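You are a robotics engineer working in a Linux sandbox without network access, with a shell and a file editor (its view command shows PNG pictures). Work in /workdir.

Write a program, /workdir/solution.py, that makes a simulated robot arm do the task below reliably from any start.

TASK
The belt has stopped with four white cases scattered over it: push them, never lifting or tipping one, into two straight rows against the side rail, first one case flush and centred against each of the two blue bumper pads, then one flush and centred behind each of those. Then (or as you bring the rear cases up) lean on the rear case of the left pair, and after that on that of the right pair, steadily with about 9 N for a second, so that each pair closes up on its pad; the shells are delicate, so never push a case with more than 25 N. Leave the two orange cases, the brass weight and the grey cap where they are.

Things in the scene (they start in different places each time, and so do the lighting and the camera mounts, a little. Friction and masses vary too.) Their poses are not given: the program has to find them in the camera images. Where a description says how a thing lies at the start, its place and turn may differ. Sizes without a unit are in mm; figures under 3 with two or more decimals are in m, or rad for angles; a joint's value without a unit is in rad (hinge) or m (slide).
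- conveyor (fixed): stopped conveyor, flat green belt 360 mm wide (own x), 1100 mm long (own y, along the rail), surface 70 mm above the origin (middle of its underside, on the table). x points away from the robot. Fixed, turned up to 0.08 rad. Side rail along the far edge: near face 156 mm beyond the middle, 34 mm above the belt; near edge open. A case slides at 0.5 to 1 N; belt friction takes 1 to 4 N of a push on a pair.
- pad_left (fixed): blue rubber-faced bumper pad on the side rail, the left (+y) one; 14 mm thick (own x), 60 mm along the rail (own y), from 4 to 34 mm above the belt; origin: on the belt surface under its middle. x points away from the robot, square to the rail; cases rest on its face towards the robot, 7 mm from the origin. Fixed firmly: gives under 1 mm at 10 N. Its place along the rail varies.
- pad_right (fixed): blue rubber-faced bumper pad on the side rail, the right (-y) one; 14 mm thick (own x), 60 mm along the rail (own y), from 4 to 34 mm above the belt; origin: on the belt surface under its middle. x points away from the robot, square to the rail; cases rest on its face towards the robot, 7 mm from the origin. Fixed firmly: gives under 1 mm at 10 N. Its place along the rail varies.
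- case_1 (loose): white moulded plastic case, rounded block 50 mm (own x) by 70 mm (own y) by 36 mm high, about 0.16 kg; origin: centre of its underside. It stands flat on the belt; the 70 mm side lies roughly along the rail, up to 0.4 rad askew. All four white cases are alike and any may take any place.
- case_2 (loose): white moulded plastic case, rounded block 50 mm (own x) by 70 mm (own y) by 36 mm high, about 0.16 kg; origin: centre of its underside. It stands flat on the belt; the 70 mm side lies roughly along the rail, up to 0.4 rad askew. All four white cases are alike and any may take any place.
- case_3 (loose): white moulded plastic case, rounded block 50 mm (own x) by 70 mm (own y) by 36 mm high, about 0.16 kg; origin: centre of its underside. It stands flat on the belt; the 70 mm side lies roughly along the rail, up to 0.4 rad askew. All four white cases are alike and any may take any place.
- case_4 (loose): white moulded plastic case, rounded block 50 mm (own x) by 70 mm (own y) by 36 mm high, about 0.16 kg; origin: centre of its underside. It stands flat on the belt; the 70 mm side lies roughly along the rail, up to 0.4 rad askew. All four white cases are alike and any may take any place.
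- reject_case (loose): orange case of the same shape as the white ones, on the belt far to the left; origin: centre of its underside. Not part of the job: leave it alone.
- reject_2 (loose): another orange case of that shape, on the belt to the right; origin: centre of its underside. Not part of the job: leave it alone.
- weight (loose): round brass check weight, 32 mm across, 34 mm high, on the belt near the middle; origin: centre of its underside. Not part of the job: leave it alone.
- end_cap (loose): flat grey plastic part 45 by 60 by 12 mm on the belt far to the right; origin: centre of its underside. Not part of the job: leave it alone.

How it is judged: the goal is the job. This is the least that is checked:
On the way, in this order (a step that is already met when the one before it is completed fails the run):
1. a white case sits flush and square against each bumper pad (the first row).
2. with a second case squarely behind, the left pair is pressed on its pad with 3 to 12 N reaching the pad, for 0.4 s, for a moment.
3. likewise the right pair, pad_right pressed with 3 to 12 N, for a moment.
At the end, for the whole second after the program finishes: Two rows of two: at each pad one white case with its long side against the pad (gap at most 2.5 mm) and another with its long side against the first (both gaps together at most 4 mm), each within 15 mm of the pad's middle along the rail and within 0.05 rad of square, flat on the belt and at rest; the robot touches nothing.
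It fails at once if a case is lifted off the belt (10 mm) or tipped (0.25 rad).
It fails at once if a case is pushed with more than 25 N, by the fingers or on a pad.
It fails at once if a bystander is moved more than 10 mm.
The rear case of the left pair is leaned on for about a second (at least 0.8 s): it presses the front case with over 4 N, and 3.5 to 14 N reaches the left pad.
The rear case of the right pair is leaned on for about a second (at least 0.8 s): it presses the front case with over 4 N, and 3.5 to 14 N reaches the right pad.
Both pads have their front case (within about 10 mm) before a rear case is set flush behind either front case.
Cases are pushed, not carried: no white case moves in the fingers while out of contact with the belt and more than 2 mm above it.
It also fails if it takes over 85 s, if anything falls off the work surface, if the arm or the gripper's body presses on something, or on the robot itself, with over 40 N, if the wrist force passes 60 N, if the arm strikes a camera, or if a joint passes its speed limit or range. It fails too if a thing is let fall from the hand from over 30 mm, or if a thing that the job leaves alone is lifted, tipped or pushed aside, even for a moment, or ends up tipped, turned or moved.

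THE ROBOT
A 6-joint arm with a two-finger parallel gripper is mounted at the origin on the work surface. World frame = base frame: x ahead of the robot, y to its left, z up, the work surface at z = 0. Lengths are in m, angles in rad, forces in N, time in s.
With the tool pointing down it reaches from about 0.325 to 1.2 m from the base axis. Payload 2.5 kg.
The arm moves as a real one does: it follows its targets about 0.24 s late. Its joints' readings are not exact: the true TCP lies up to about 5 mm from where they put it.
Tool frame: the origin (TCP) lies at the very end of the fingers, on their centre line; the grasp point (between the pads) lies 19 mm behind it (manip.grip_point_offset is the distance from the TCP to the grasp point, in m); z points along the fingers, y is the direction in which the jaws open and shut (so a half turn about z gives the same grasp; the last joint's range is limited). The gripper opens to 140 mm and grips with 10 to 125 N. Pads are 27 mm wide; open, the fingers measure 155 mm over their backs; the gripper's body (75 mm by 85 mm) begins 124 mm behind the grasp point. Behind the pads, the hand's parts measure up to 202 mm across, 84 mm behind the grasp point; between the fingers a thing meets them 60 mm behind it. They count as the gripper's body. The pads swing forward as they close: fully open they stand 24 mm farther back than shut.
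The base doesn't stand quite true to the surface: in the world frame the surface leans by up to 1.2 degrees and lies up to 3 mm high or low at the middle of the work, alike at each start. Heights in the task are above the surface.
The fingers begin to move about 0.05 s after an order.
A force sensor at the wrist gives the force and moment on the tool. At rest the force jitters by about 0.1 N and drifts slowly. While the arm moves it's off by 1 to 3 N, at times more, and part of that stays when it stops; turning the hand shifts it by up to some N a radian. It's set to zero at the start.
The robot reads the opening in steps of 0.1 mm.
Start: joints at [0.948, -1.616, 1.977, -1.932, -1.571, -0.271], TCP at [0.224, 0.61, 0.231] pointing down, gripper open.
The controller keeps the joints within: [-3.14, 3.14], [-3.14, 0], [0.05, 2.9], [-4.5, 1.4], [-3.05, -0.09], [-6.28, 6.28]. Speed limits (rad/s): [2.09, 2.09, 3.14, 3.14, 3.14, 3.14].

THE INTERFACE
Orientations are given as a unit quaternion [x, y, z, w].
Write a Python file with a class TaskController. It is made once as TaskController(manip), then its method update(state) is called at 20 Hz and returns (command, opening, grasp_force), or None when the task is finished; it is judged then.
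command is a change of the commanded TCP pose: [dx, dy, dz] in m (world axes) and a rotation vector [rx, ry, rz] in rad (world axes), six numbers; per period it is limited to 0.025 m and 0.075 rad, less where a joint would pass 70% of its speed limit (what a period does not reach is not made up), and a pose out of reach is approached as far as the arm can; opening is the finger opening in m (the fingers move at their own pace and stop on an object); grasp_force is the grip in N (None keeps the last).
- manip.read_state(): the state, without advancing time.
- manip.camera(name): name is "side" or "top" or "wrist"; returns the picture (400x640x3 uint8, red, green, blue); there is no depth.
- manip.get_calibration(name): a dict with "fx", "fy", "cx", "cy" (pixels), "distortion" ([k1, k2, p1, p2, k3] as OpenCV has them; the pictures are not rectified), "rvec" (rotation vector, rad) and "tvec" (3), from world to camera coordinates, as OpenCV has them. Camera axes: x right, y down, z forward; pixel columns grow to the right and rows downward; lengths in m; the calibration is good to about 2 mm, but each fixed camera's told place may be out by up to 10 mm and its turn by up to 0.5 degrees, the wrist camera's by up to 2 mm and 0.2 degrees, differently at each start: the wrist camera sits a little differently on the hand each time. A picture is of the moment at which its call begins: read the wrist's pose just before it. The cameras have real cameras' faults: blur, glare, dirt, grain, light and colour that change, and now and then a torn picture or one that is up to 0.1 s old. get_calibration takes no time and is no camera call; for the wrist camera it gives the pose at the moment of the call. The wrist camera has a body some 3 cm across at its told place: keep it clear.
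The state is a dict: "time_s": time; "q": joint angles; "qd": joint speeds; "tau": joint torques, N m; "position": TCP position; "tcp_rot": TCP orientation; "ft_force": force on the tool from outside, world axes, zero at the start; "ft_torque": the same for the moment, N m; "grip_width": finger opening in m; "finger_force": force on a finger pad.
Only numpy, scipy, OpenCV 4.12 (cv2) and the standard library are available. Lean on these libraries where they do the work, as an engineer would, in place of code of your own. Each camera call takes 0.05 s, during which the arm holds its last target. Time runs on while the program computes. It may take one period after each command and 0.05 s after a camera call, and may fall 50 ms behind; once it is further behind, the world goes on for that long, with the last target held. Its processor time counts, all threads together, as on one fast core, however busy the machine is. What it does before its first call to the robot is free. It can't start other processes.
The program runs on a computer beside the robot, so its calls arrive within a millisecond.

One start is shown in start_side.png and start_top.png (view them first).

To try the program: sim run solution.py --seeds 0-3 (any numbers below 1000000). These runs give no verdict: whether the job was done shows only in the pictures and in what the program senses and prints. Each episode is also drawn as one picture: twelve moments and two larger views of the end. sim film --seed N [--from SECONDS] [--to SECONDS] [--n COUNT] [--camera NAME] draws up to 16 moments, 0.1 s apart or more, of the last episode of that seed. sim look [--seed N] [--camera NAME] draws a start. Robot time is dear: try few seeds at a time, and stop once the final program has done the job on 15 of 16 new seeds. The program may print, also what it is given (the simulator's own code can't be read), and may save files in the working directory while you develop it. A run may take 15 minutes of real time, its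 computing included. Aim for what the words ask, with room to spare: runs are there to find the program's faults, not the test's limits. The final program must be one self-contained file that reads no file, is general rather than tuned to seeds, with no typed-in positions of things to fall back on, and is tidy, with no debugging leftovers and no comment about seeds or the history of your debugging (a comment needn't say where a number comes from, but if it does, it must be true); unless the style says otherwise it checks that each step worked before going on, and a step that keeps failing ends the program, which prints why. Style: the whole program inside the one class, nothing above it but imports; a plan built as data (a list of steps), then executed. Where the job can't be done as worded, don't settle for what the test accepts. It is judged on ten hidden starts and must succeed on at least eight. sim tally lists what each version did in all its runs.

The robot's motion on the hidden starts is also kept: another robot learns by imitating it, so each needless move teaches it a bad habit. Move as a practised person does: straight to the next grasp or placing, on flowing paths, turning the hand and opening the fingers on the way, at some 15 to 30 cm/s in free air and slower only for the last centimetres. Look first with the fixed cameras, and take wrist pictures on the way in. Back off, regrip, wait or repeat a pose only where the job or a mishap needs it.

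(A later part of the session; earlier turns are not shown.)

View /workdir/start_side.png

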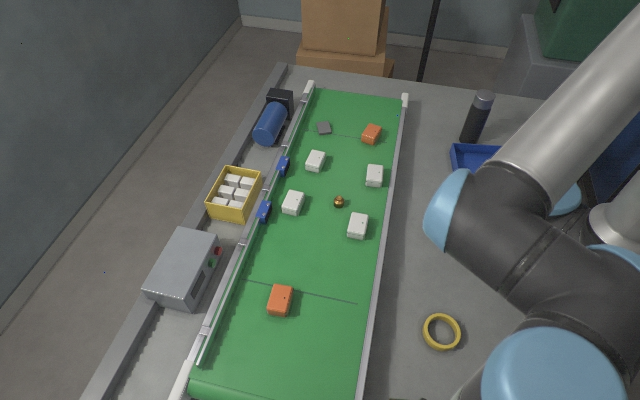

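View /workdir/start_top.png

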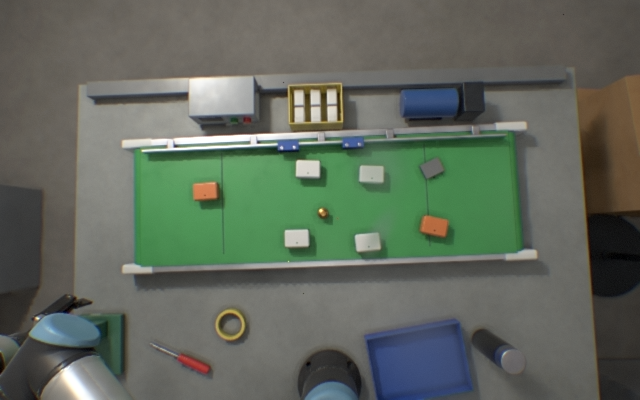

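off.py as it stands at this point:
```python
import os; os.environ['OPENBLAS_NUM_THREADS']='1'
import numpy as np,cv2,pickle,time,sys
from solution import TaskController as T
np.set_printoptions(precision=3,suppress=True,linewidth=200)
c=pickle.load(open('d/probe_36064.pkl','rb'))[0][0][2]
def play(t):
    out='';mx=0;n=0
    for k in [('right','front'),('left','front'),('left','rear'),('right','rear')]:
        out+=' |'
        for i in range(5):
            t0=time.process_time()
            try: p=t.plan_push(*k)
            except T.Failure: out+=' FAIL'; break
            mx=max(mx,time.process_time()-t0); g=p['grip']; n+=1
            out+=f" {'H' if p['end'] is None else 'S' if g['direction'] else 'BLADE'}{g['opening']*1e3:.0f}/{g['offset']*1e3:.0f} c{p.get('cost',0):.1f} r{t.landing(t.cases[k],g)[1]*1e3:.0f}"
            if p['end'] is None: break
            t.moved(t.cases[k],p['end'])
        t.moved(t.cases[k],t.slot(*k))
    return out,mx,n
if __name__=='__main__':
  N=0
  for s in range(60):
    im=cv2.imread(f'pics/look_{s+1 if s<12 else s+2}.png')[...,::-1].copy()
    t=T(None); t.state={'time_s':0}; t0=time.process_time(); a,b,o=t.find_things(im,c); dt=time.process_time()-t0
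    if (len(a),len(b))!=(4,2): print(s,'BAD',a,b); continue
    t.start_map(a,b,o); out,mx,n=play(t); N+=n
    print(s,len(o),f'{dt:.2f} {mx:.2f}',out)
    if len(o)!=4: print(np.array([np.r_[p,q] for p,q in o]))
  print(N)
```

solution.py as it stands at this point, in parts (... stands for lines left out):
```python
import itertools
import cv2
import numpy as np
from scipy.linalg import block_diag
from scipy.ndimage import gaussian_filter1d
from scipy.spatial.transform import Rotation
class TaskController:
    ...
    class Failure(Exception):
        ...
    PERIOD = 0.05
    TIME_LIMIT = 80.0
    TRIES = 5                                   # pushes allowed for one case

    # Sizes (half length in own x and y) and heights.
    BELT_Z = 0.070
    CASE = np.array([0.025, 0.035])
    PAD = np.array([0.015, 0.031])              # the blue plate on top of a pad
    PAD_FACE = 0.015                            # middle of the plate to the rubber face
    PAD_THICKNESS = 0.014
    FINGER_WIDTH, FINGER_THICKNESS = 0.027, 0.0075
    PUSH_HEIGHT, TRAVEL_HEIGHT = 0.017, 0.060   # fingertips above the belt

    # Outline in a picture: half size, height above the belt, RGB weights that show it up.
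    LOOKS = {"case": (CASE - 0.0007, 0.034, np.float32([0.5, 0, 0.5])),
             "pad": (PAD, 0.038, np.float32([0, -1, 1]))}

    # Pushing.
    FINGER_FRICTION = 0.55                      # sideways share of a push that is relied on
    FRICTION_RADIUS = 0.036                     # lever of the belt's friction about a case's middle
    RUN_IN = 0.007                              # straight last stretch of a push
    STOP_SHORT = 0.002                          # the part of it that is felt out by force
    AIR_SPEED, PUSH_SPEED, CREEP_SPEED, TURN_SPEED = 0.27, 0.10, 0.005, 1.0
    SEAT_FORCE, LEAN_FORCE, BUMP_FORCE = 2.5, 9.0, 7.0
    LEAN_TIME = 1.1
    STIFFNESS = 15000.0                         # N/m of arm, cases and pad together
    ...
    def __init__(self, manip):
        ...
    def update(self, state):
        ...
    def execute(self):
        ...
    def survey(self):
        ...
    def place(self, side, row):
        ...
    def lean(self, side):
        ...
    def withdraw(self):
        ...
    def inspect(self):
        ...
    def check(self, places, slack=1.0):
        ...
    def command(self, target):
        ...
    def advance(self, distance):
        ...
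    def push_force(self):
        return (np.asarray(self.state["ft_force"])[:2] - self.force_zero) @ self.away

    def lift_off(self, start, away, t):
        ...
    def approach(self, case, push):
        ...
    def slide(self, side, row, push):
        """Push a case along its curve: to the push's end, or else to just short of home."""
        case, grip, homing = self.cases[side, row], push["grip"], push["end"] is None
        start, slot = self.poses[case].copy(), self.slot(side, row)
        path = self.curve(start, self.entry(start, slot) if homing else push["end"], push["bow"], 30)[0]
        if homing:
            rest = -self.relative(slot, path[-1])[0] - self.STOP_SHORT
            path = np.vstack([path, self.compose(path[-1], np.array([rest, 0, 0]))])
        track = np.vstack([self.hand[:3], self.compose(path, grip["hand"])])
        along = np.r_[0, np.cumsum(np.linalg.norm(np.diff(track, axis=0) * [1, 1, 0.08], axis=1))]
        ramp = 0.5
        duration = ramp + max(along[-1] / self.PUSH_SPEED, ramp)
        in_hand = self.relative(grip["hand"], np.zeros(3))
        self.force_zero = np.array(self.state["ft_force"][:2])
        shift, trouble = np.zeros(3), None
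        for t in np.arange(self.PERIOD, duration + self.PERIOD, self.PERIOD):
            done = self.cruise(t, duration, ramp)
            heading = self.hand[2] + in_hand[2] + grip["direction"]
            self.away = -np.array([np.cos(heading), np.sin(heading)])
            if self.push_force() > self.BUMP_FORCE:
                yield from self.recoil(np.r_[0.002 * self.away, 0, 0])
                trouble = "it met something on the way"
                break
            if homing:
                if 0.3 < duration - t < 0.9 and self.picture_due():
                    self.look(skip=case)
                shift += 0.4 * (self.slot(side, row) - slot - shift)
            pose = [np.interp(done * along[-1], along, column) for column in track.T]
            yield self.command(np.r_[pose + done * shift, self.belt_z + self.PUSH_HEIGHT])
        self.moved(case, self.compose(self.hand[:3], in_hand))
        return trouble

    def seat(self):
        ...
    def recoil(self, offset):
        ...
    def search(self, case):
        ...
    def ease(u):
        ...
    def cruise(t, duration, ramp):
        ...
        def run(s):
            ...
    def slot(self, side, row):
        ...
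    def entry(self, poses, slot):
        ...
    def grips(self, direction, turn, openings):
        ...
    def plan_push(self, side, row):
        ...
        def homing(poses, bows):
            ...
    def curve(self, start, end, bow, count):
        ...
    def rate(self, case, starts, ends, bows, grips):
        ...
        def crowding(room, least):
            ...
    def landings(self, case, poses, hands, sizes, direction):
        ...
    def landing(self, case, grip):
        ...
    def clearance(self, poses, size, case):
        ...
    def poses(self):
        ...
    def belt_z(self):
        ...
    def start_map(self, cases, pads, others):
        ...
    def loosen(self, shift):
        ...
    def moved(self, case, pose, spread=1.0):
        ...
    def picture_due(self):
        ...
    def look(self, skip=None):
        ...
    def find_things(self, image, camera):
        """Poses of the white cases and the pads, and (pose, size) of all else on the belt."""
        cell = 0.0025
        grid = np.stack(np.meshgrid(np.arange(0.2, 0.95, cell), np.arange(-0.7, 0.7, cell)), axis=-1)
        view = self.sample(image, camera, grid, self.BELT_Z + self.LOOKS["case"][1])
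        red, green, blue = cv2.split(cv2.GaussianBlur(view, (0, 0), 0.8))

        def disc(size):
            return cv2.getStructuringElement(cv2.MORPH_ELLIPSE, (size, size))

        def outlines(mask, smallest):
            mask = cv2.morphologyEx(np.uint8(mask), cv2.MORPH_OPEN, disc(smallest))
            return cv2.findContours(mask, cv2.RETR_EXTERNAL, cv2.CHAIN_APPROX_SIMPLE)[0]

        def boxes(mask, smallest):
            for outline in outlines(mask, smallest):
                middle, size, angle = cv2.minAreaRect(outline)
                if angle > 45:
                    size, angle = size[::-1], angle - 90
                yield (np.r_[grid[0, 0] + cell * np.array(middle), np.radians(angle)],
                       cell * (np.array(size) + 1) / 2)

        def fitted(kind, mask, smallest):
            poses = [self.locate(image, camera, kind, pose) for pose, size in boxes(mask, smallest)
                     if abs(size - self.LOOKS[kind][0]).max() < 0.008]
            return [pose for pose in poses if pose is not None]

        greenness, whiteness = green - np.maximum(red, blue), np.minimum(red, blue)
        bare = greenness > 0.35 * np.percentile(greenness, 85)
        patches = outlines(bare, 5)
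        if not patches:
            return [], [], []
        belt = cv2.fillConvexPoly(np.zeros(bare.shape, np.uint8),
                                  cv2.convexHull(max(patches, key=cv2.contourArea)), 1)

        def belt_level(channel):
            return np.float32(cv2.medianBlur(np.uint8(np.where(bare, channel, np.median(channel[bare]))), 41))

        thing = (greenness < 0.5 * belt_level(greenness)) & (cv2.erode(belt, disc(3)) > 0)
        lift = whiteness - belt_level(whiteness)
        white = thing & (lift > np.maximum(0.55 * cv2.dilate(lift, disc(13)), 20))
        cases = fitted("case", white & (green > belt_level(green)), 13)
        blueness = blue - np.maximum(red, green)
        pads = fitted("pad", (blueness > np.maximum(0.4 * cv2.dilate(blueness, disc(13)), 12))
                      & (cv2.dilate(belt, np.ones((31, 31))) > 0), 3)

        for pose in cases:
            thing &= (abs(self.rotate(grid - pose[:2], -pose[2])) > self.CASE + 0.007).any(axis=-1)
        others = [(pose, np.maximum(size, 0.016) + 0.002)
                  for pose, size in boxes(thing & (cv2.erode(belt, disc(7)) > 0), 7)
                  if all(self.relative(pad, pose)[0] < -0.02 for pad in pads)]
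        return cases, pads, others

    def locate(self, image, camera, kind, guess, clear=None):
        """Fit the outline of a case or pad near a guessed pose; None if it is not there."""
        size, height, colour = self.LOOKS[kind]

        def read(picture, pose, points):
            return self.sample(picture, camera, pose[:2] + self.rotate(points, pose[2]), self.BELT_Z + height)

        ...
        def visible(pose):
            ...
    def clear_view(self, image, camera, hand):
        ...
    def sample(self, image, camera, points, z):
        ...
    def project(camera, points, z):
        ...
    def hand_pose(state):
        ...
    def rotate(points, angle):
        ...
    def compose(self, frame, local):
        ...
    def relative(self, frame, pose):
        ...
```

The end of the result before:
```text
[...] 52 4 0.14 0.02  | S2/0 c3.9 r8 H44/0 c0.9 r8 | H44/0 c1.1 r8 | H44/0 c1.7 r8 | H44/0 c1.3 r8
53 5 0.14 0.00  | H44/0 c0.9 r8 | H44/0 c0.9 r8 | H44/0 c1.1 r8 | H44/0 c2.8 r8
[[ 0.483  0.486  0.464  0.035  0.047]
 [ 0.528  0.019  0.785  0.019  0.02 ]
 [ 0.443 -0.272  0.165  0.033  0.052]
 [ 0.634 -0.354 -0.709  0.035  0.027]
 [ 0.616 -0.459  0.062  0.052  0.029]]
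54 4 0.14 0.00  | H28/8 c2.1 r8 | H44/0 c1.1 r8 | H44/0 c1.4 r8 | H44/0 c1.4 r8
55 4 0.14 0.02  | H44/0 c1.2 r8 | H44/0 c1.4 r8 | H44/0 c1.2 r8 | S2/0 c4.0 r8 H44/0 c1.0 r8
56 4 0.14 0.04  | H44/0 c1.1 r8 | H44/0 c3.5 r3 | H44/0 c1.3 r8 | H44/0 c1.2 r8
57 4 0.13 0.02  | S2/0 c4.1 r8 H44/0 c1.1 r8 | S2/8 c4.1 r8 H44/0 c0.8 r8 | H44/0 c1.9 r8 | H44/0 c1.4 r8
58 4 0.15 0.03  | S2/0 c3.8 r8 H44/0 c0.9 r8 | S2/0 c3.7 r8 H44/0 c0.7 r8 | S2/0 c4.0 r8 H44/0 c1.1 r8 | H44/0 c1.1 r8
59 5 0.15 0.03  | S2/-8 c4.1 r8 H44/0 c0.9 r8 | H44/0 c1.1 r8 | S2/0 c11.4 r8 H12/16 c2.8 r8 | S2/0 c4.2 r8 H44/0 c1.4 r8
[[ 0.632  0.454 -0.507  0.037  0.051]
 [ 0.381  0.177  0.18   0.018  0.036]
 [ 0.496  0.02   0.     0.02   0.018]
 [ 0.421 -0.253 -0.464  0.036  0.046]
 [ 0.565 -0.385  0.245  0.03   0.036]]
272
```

```bash
cd /workdir; python3 -c "
import cv2,numpy as np
im=[cv2.resize(cv2.imread(f'pics/look_{s+2}.png')[115:305,190:510],None,fx=3,fy=3,interpolation=cv2.INTER_CUBIC) for s in (22,32,59,26)]
cv2.imwrite('m.png',np.vstack([np.hstack(im[:2]),np.hstack(im[2:])]))"
```

View /workdir/m.png

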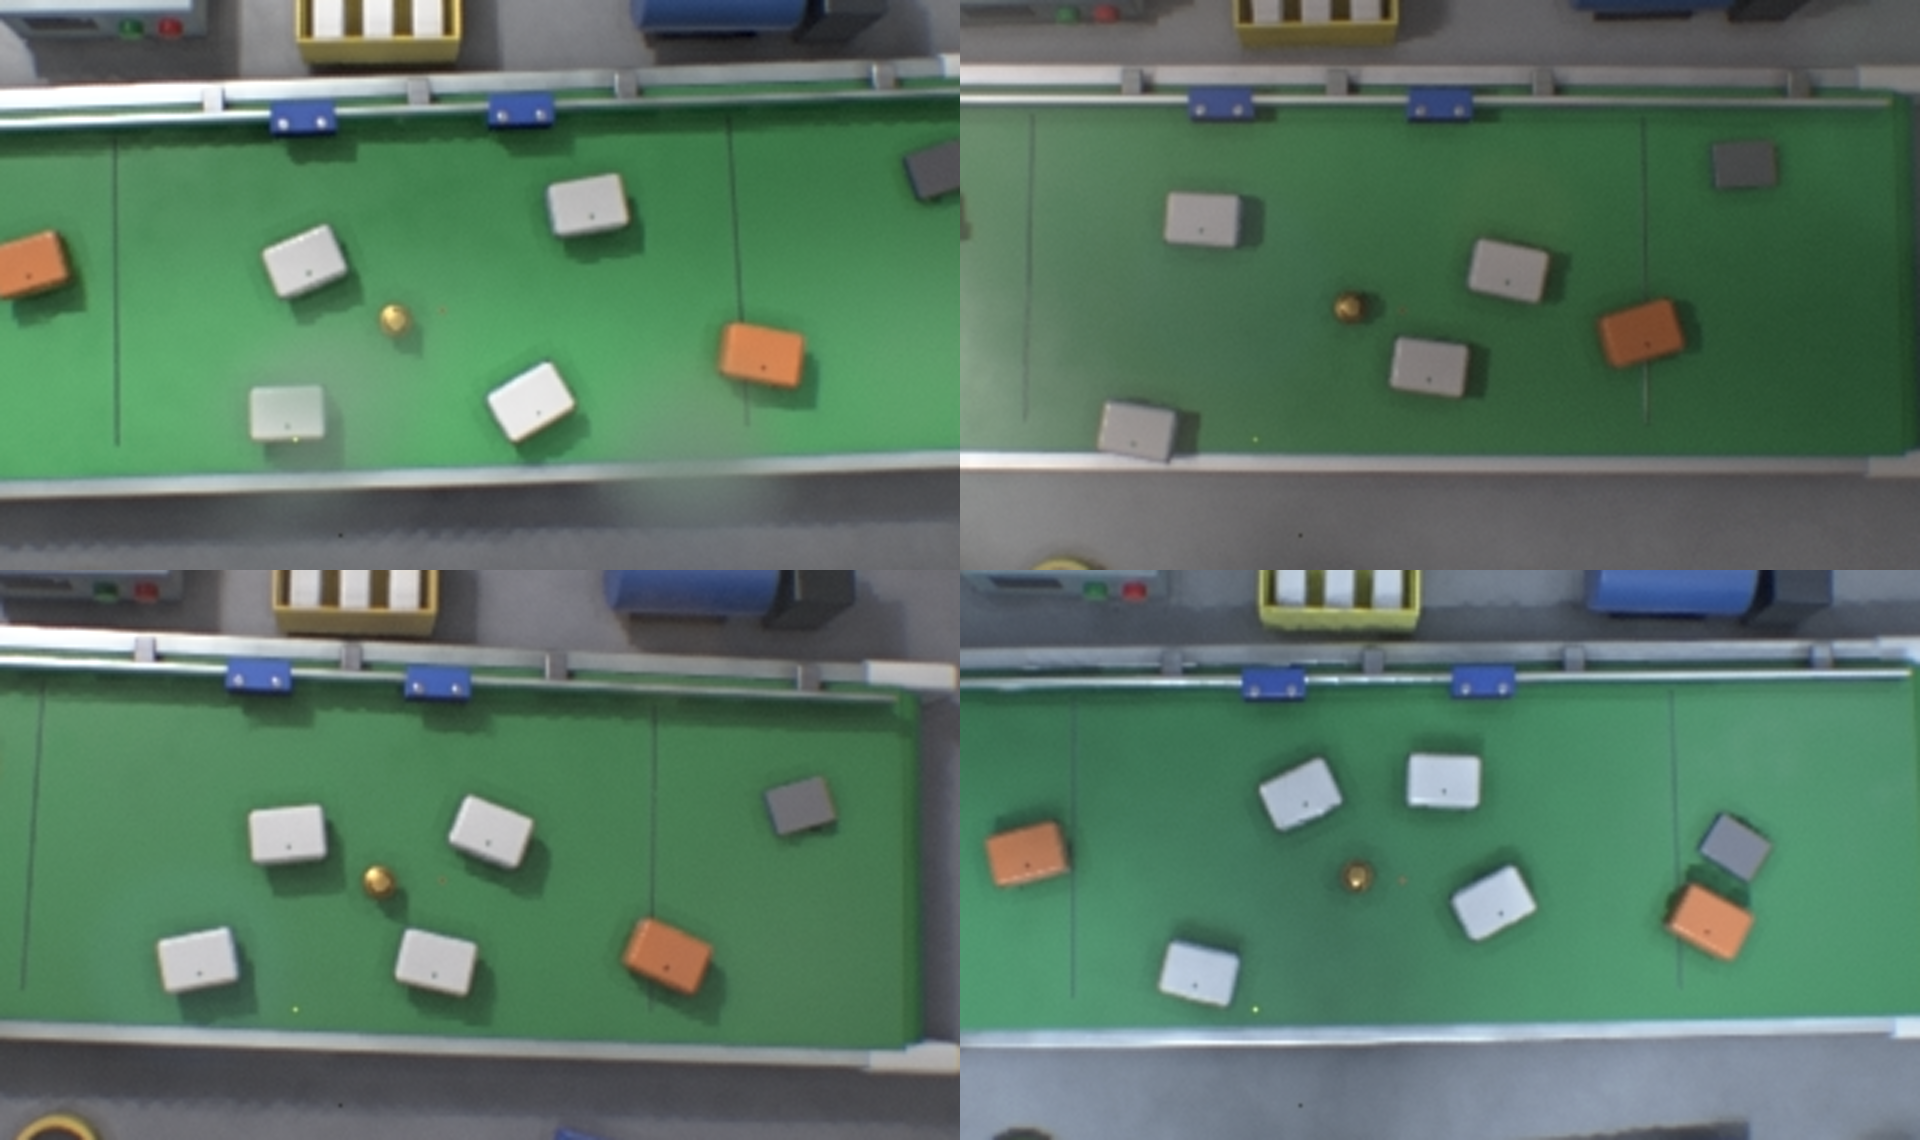

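```bash
cd /workdir; python3 - <<'E'
s=open('solution.py').read()
a=s.index("        def fitted("); b=s.index("        greenness, whiteness")
s=s[:a]+'''        def fitted(kind, count, strength, region, smallest):
            """The strongest blobs of a colour that have the right outline."""
            mask = region & (strength > np.maximum(0.5 * cv2.dilate(strength, disc(13)), 12))
            poses = [self.locate(image, camera, kind, pose) for pose, size in boxes(mask, smallest)
                     if abs(size - self.LOOKS[kind][0]).max() < 0.012]
            level = cv2.blur(strength, (7, 7)).T
            return sorted((pose for pose in poses if pose is not None),
                          key=lambda pose: -level[tuple(np.int32((pose[:2] - grid[0, 0]) / cell))])[:count]

'''+s[b:]
a=s.index("        def belt_level"); b=s.index("        return cases, pads, others")
s=s[:a]+'''        def belt_level(channel):
            filled = np.where(bare, channel, np.median(channel[bare]))
            return np.float32(cv2.medianBlur(np.uint8(filled), 41))

        on_belt = cv2.erode(belt, disc(3)) > 0
        covered = on_belt & (greenness < 0.5 * belt_level(greenness))
        cases = fitted("case", 4, whiteness - belt_level(whiteness), covered, 13)
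        pads = fitted("pad", 2, blue - np.maximum(red, green), cv2.dilate(belt, np.ones((21, 21))) > 0, 3)

        # The bystanders are orange or brass, but for the cap, which is told by its size.
        for pose in cases:
            on_belt &= (abs(self.rotate(grid - pose[:2], -pose[2])) > self.CASE + 0.007).any(axis=-1)
        warmth = (red - blue - np.median((red - blue)[bare])) * on_belt
        warm = (warmth > 0.25 * warmth.max()) & (red > 0.85 * green)
        others = list(boxes(warm, 5))
        others += [(pose, size) for pose, size in boxes(covered & on_belt & ~warm, 13)
                   if abs(np.sort(size) - self.CAP).max() < 0.008
                   and all(np.linalg.norm((pose - case)[:2]) > 0.08 for case in cases)]
        others = [(pose, np.maximum(size, self.WEIGHT_RADIUS) + 0.002) for pose, size in others]
'''+s[b:]
s=s.replace("    PAD_THICKNESS = 0.014\n","    PAD_THICKNESS = 0.014\n    CAP, WEIGHT_RADIUS = np.array([0.0225, 0.030]), 0.016\n")
open('solution.py','w').write(s)
E
python3 off.py | cut -c1-150 | grep -v '^[0-9]* 4 '
cat > tail.py <<'E'


import pickle, time
_Base = TaskController
class _M:
    def __init__(s,m,o): s.m=m; s.o=o
    def __getattr__(s,n): return getattr(s.m,n)
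    def camera(s,n):
        st=s.m.read_state(); c=s.m.get_calibration(n); im=s.m.camera(n); s.o.pics.append(dict(n=n,st=st,c=c,im=im)); return im
class TaskController(_Base):
    def __init__(s,m):
        s.pics=[]; s.rows=[]; s.phase=''; s.fits=[]; s.pushes=[]
        super().__init__(_M(m,s)); np.set_printoptions(precision=1,suppress=True)
    def update(s,st):
        r=super().update(st); s.rows.append((st['time_s'],s.phase,s.hand.copy(),s.hand_pose(st),np.array(st['ft_force']),s.push_force() if getattr(s,'force_zero',None) is not None else 0))
        if r is None:
            f='d/run_%d.pkl'%(s.pics[0]['im'].sum()%1000000); print(f); pickle.dump((s.pics,s.rows,s.pushes),open(f,'wb'))
        return r
    def locate(s,im,c,k,g,clear=None):
        r=super().locate(im,c,k,g,clear); s.fits.append((k,g,r)); return r
    def look(s,*a,**k):
        s.fits=[]; r=super().look(*a,**k); s.pics[-1].update(fits=s.fits,seen=r,mean=s.mean.copy(),phase=s.phase,v=s.velocity); return r
    def plan_push(s,a,b):
        p=super().plan_push(a,b); g=p['grip']; s.pushes.append((s.state['time_s'],s.cases[a,b],p))
        print(f"{s.state['time_s']:.1f} {a} {b} at",1e3*s.relative(s.slot(a,b),s.poses[s.cases[a,b]]),'->','home' if p['end'] is None else 1e3*s.relative(s.slot(a,b),p['end']),f"o{g['opening']} off{g['offset']} bow{p['bow']:.2f} c{p.get('cost',0):.1f}"); return p
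    def approach(s,*a): s.phase='approach'; return (yield from super().approach(*a))
    def slide(s,*a): s.phase='slide'; return (yield from super().slide(*a))
    def seat(s,*a): s.phase='seat'; t=s.state['time_s']; r=yield from super().seat(*a); s.ts=s.state['time_s']-t; return r
    def lean(s,*a): s.phase='lean'; return (yield from super().lean(*a))
    def withdraw(s,*a): s.phase='withdraw'; return (yield from super().withdraw(*a))
    def check(s,pl,**k):
        s.phase='check'; r=yield from super().check(pl,**k)
        print('    check',*[1e3*s.relative(s.slot(*p),s.poses[s.cases[p]]) for p in pl],*(['inhand',1e3*s.relative(s.hand_pose(s.state)[:3],s.poses[s.cases[pl[0]]]),f'dz {s.mean[-1]*1e3:.1f} seat {s.ts:.1f}s'] if len(pl)==1 else [])); return r
E
cat solution.py tail.py > dev.py; sim run dev.py --seeds 0-1
```

```text
1 5 0.12 0.02  | FAIL | S2/0 c3.7 r8 H44/0 c0.7 r8 | H44/0 c1.2 r8 | H44/0 c1.1 r8
[[ 0.525  0.394  0.381  0.033  0.043]
 [ 0.476  0.054  0.     0.018  0.018]
 [ 0.46  -0.32   0.197  0.031  0.044]
 [ 0.689 -0.047  0.     0.02   0.038]
 [ 0.639 -0.349  0.     0.027  0.035]]
3 5 0.12 0.02  | S2/0 c3.6 r8 H44/0 c0.7 r8 | H44/0 c1.2 r8 | H44/0 c1.2 r8 | H44/0 c1.4 r8
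[[ 0.542  0.297  0.322  0.033  0.043]
 [ 0.479 -0.046  0.785  0.018  0.018]
 [ 0.45  -0.384  0.124  0.031  0.044]
 [ 0.7    0.449  0.     0.018  0.029]
 [ 0.617 -0.389  0.     0.028  0.035]]
8 5 0.13 0.00  | FAIL | H44/0 c2.7 r8 | H44/0 c1.0 r8 | H44/0 c1.6 r8
[[ 0.518  0.379 -0.418  0.032  0.046]
 [ 0.494  0.059  0.     0.018  0.018]
 [ 0.433 -0.22   0.464  0.032  0.042]
 [ 0.682 -0.031  0.     0.018  0.025]
 [ 0.544 -0.299  0.     0.027  0.035]]
10 6 0.12 0.00  | FAIL | FAIL | H44/0 c1.2 r8 | H44/0 c1.3 r8
[[ 0.538  0.38   0.     0.031  0.043]
 [ 0.483 -0.007  0.     0.018  0.018]
 [ 0.421 -0.306  0.165  0.031  0.044]
 [ 0.721  0.075  0.     0.02   0.036]
 [ 0.704 -0.101 -0.111  0.019  0.032]
 [ 0.547 -0.378 -0.197  0.028  0.035]]
11 6 0.13 0.00  | FAIL | FAIL | H44/0 c1.4 r8 | H44/0 c1.0 r8
[[ 0.552  0.322  0.588  0.034  0.042]
 [ 0.484  0.044  0.     0.018  0.018]
 [ 0.395 -0.323 -0.219  0.031  0.042]
 [ 0.676  0.095  0.     0.02   0.038]
 [ 0.662 -0.102 -0.071  0.02   0.038]
 [ 0.567 -0.407  0.245  0.028  0.034]]
12 5 0.12 0.00  | FAIL | H44/0 c1.5 r8 | H44/0 c2.1 r8 | H44/0 c1.7 r8
[[ 0.631  0.422 -0.559  0.032  0.048]
 [ 0.465  0.045  0.     0.018  0.018]
 [ 0.42  -0.239  0.     0.031  0.042]
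 [ 0.673 -0.034 -0.071  0.019  0.037]
 [ 0.522 -0.292  0.     0.026  0.033]]
13 5 0.12 0.03  | FAIL | H28/8 c3.7 r4 | H44/0 c1.2 r8 | H44/0 c1.3 r8
[[ 0.585  0.443  0.091  0.031  0.043]
 [ 0.475  0.053  0.     0.018  0.018]
 [ 0.455 -0.219  0.     0.031  0.042]
 [ 0.695 -0.055  0.     0.018  0.033]
 [ 0.592 -0.385  0.519  0.028  0.035]]
16 5 0.11 0.02  | S2/0 c3.6 r8 H44/0 c0.7 r8 | FAIL | H44/0 c1.3 r8 | H44/0 c1.2 r8
[[ 0.499  0.413  0.432  0.033  0.044]
 [ 0.45  -0.03   0.     0.018  0.018]
 [ 0.474 -0.278 -0.322  0.032  0.042]
 [ 0.673  0.073  0.     0.018  0.038]
 [ 0.578 -0.359 -0.381  0.027  0.036]]
17 6 0.12 0.00  | FAIL | FAIL | H44/0 c1.2 r8 | H44/0 c1.3 r8
[[ 0.564  0.407  0.     0.032  0.043]
 [ 0.506 -0.057  0.     0.018  0.018]
 [ 0.438 -0.317  0.     0.031  0.043]
 [ 0.704  0.056  0.     0.02   0.04 ]
 [ 0.694 -0.149 -0.062  0.019  0.04 ]
 [ 0.561 -0.341  0.     0.027  0.035]]
18 5 0.13 0.00  | FAIL | H44/0 c1.5 r8 | H44/0 c1.6 r8 | H44/0 c1.4 r8
[[ 0.637  0.393  0.     0.031  0.043]
 [ 0.483  0.029  0.     0.018  0.018]
 [ 0.41  -0.262  0.727  0.042  0.032]
 [ 0.69  -0.103 -0.091  0.02   0.038]
 [ 0.555 -0.377  0.     0.026  0.033]]
19 5 0.12 0.02  | S2/0 c3.6 r8 H44/0 c0.7 r8 | FAIL | H44/0 c1.2 r8 | H44/0 c1.3 r8
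[[ 0.577  0.358  0.464  0.034  0.043]
 [ 0.491  0.033  0.     0.018  0.018]
 [ 0.391 -0.23   0.153  0.031  0.042]
 [ 0.684  0.153  0.     0.02   0.038]
 [ 0.523 -0.292 -0.464  0.027  0.035]]
20 5 0.14 0.00  | FAIL | H44/0 c0.7 r8 | H44/0 c1.2 r8 | H44/0 c1.3 r8
[[ 0.531  0.377  0.381  0.032  0.043]
 [ 0.489  0.008  0.     0.018  0.018]
 [ 0.484 -0.31  -0.381  0.031  0.041]
 [ 0.688 -0.079  0.     0.018  0.035]
 [ 0.616 -0.366  0.     0.027  0.035]]
23 5 0.11 0.00  | H44/0 c2.8 r8 | H44/0 c0.8 r8 | H44/0 c1.1 r8 | H44/0 c1.2 r8
[[ 0.673  0.395  0.     0.031  0.043]
 [ 0.536  0.036  0.     0.018  0.018]
 [ 0.482 -0.28  -0.395  0.032  0.042]
 [ 0.735  0.313 -0.1    0.02   0.036]
 [ 0.582 -0.392  0.381  0.027  0.035]]
24 8 0.10 0.00  | FAIL | FAIL | H44/0 c1.1 r8 | H44/0 c2.0 r8
[[ 0.621  0.528  0.     0.018  0.018]
 [ 0.705  0.525 -0.464  0.018  0.018]
 [ 0.627  0.409  0.349  0.033  0.043]
 [ 0.481 -0.031  0.     0.018  0.018]
 [ 0.409 -0.279 -0.405  0.031  0.044]
 [ 0.679  0.083  0.     0.02   0.038]
 [ 0.673 -0.117  0.     0.018  0.031]
 [ 0.512 -0.382 -0.588  0.027  0.036]]
29 7 0.10 0.00  | FAIL | FAIL | H44/0 c1.5 r8 | H44/0 c1.4 r8
[[ 0.538  0.398 -0.381  0.032  0.045]
 [ 0.496  0.016  0.     0.018  0.02 ]
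 [ 0.399 -0.312  0.     0.032  0.043]
 [ 0.68   0.458  0.     0.018  0.028]
 [ 0.674  0.07   0.     0.02   0.033]
 [ 0.67  -0.119  0.     0.018  0.037]
 [ 0.554 -0.342  0.     0.027  0.038]]
30 6 0.09 0.00  | FAIL | FAIL | H44/0 c2.0 r8 | H44/0 c1.5 r8
[[ 0.468  0.392  0.165  0.032  0.046]
 [ 0.466  0.034  0.     0.018  0.018]
 [ 0.418 -0.364  0.349  0.032  0.044]
 [ 0.663  0.133  0.     0.018  0.036]
 [ 0.67  -0.072  0.     0.018  0.028]
 [ 0.595 -0.362 -0.588  0.029  0.035]]
32 5 0.13 0.00  | H44/0 c2.8 r8 | FAIL | H44/0 c1.7 r8 | H44/0 c1.1 r8
[[ 0.589  0.445  0.219  0.033  0.044]
 [ 0.5    0.011  0.     0.018  0.018]
 [ 0.474 -0.267  0.245  0.032  0.044]
 [ 0.698  0.133  0.     0.018  0.038]
 [ 0.637 -0.374  0.     0.026  0.035]]
33 6 0.13 0.00  | FAIL | FAIL | H44/0 c1.3 r8 | H44/0 c2.0 r8
[[ 0.671  0.385 -0.245  0.033  0.045]
 [ 0.489 -0.006  0.     0.018  0.018]
 [ 0.432 -0.325  0.     0.031  0.043]
 [ 0.711  0.091  0.     0.02   0.04 ]
 [ 0.699 -0.1    0.     0.02   0.038]
 [ 0.528 -0.331  0.     0.026  0.035]]
34 5 0.12 0.00  | FAIL | H44/0 c1.0 r8 | H44/0 c1.4 r8 | H44/0 c1.4 r8
[[ 0.527  0.429 -0.133  0.031  0.045]
 [ 0.474 -0.001  0.     0.018  0.018]
 [ 0.432 -0.27   0.322  0.031  0.042]
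 [ 0.669 -0.039  0.     0.02   0.04 ]
 [ 0.616 -0.337  0.     0.029  0.036]]
35 6 0.14 0.00  | FAIL | FAIL | H44/0 c1.3 r8 | H44/0 c1.2 r8
[[ 0.542  0.349  0.     0.031  0.042]
 [ 0.439 -0.001  0.785  0.018  0.018]
 [ 0.447 -0.367  0.507  0.032  0.045]
 [ 0.669  0.107  0.083  0.019  0.033]
 [ 0.683 -0.073  0.083  0.019  0.033]
 [ 0.557 -0.334 -0.322  0.029  0.035]]
45 5 0.11 0.00  | H44/0 c1.1 r8 | FAIL | H44/0 c1.4 r8 | H44/0 c1.6 r8
[[ 0.581  0.356  0.54   0.035  0.043]
 [ 0.451  0.006  0.     0.018  0.018]
 [ 0.483 -0.332  0.785  0.032  0.044]
 [ 0.69   0.11   0.     0.018  0.031]
 [ 0.625 -0.387 -0.291  0.028  0.035]]
46 5 0.11 0.03  | H12/0 c3.3 r4 | FAIL | H44/0 c1.5 r8 | H44/0 c1.7 r8
[[ 0.62   0.38   0.219  0.034  0.043]
 [ 0.5   -0.025  0.     0.018  0.018]
 [ 0.465 -0.301 -0.322  0.032  0.042]
 [ 0.712  0.07   0.     0.018  0.031]
 [ 0.611 -0.41   0.785  0.027  0.036]]
51 6 0.12 0.00  | FAIL | FAIL | H44/0 c1.4 r8 | H44/0 c1.3 r8
[[ 0.622  0.377  0.165  0.033  0.043]
 [ 0.495  0.003  0.     0.018  0.018]
 [ 0.402 -0.339  0.245  0.03   0.042]
 [ 0.694  0.075  0.     0.02   0.038]
 [ 0.681 -0.102 -0.083  0.019  0.033]
 [ 0.581 -0.383 -0.245  0.028  0.036]]
55 6 0.12 0.02  | FAIL | FAIL | H44/0 c1.2 r8 | S2/0 c4.0 r8 H44/0 c1.0 r8
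[[ 0.599  0.435  0.     0.032  0.043]
 [ 0.534  0.014  0.     0.018  0.018]
 [ 0.476 -0.274  0.418  0.031  0.044]
 [ 0.714  0.134  0.     0.02   0.037]
 [ 0.701 -0.066 -0.091  0.019  0.034]
 [ 0.581 -0.331  0.54   0.027  0.035]]
58 6 0.11 0.03  | FAIL | FAIL | S2/0 c4.0 r8 H44/0 c1.1 r8 | H44/0 c1.1 r8
[[ 0.567  0.401  0.077  0.032  0.043]
 [ 0.489  0.049  0.     0.018  0.018]
 [ 0.401 -0.251  0.124  0.032  0.042]
 [ 0.67   0.099 -0.067  0.02   0.04 ]
 [ 0.659 -0.071  0.     0.02   0.04 ]
 [ 0.538 -0.34   0.588  0.026  0.035]]
239
seed 0: ran (38.74 s, 0.14 s of it while the program computed)
  peaks (forces smoothed over 0.04 s; joint_speed as a share of its limit): {'wrist_N': 19.07, 'joint_speed': 0.28}
  printed:
    0.3 right front at [-46.8  42.7 327.2] -> [-39.   -0.3  27.2] o0.002 off0.008 bow0.00 c3.7
    5.4 right front at [-32.    4.8  20.4] -> home o0.044 off0 bow0.00 c0.7
        check [-0.7  0.1  0.2] inhand [33.9 -0.1  0.3] dz -2.6 seat 1.5s
    10.0 left front at [-38.2 -25.8 -47.3] -> [-36.9   1.  -47.3] o0.002 off0 bow0.00 c3.4
    13.0 left front at [-37.3   1.  -46.9] -> home o0.044 off0 bow0.00 c0.5
        check [-1.2 -1.4  2.4] inhand [33.5 -1.5  2.4] dz -2.8 seat 1.5s
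    17.6 left rear at [-119.6   58.6  189.8] -> home o0.044 off0 bow-0.20 c2.4
    The left rear case needs another push: it was not where expected
    19.3 left rear at [-116.7   58.8  184.8] -> home o0.044 off0 bow-0.20 c2.3
        check [-0.8  3.   2. ] inhand [33.9  2.6  2. ] dz -3.2 seat 1.7s
    26.7 right rear at [-159.9  -52.6 -218.3] -> home o0.044 off0 bow0.20 c1.5
    The right rear case needs another push: it was not where expected
    28.8 right rear at [-160.6  -51.9 -230.4] -> home o0.044 off0 bow0.15 c1.5
        check [-0.8 -2.2  1.7] inhand [33.9 -2.3  1.6] dz -3.4 seat 1.6s
        check [-0.1 -2.2  7.3] [-0.1  0.2  1. ] [-0.3  3.   3. ] [ 0.  -1.4  3.1]
    Both pairs are lined up and were pressed.
    d/run_115718.pkl
seed 1: ran (1.57 s, 0.07 s of it while the program computed)
  peaks (forces smoothed over 0.04 s; joint_speed as a share of its limit): {'wrist_N': 0.02, 'joint_speed': 0.0}
  printed:
    Stopped at 'place right front': no push can reach the place without touching something else
    d/run_569282.pkl
seed 0 drawn, picture: /workdir/pics/film_3_0.png
seed 1 drawn, picture: /workdir/pics/film_3_1.png
2 run
```

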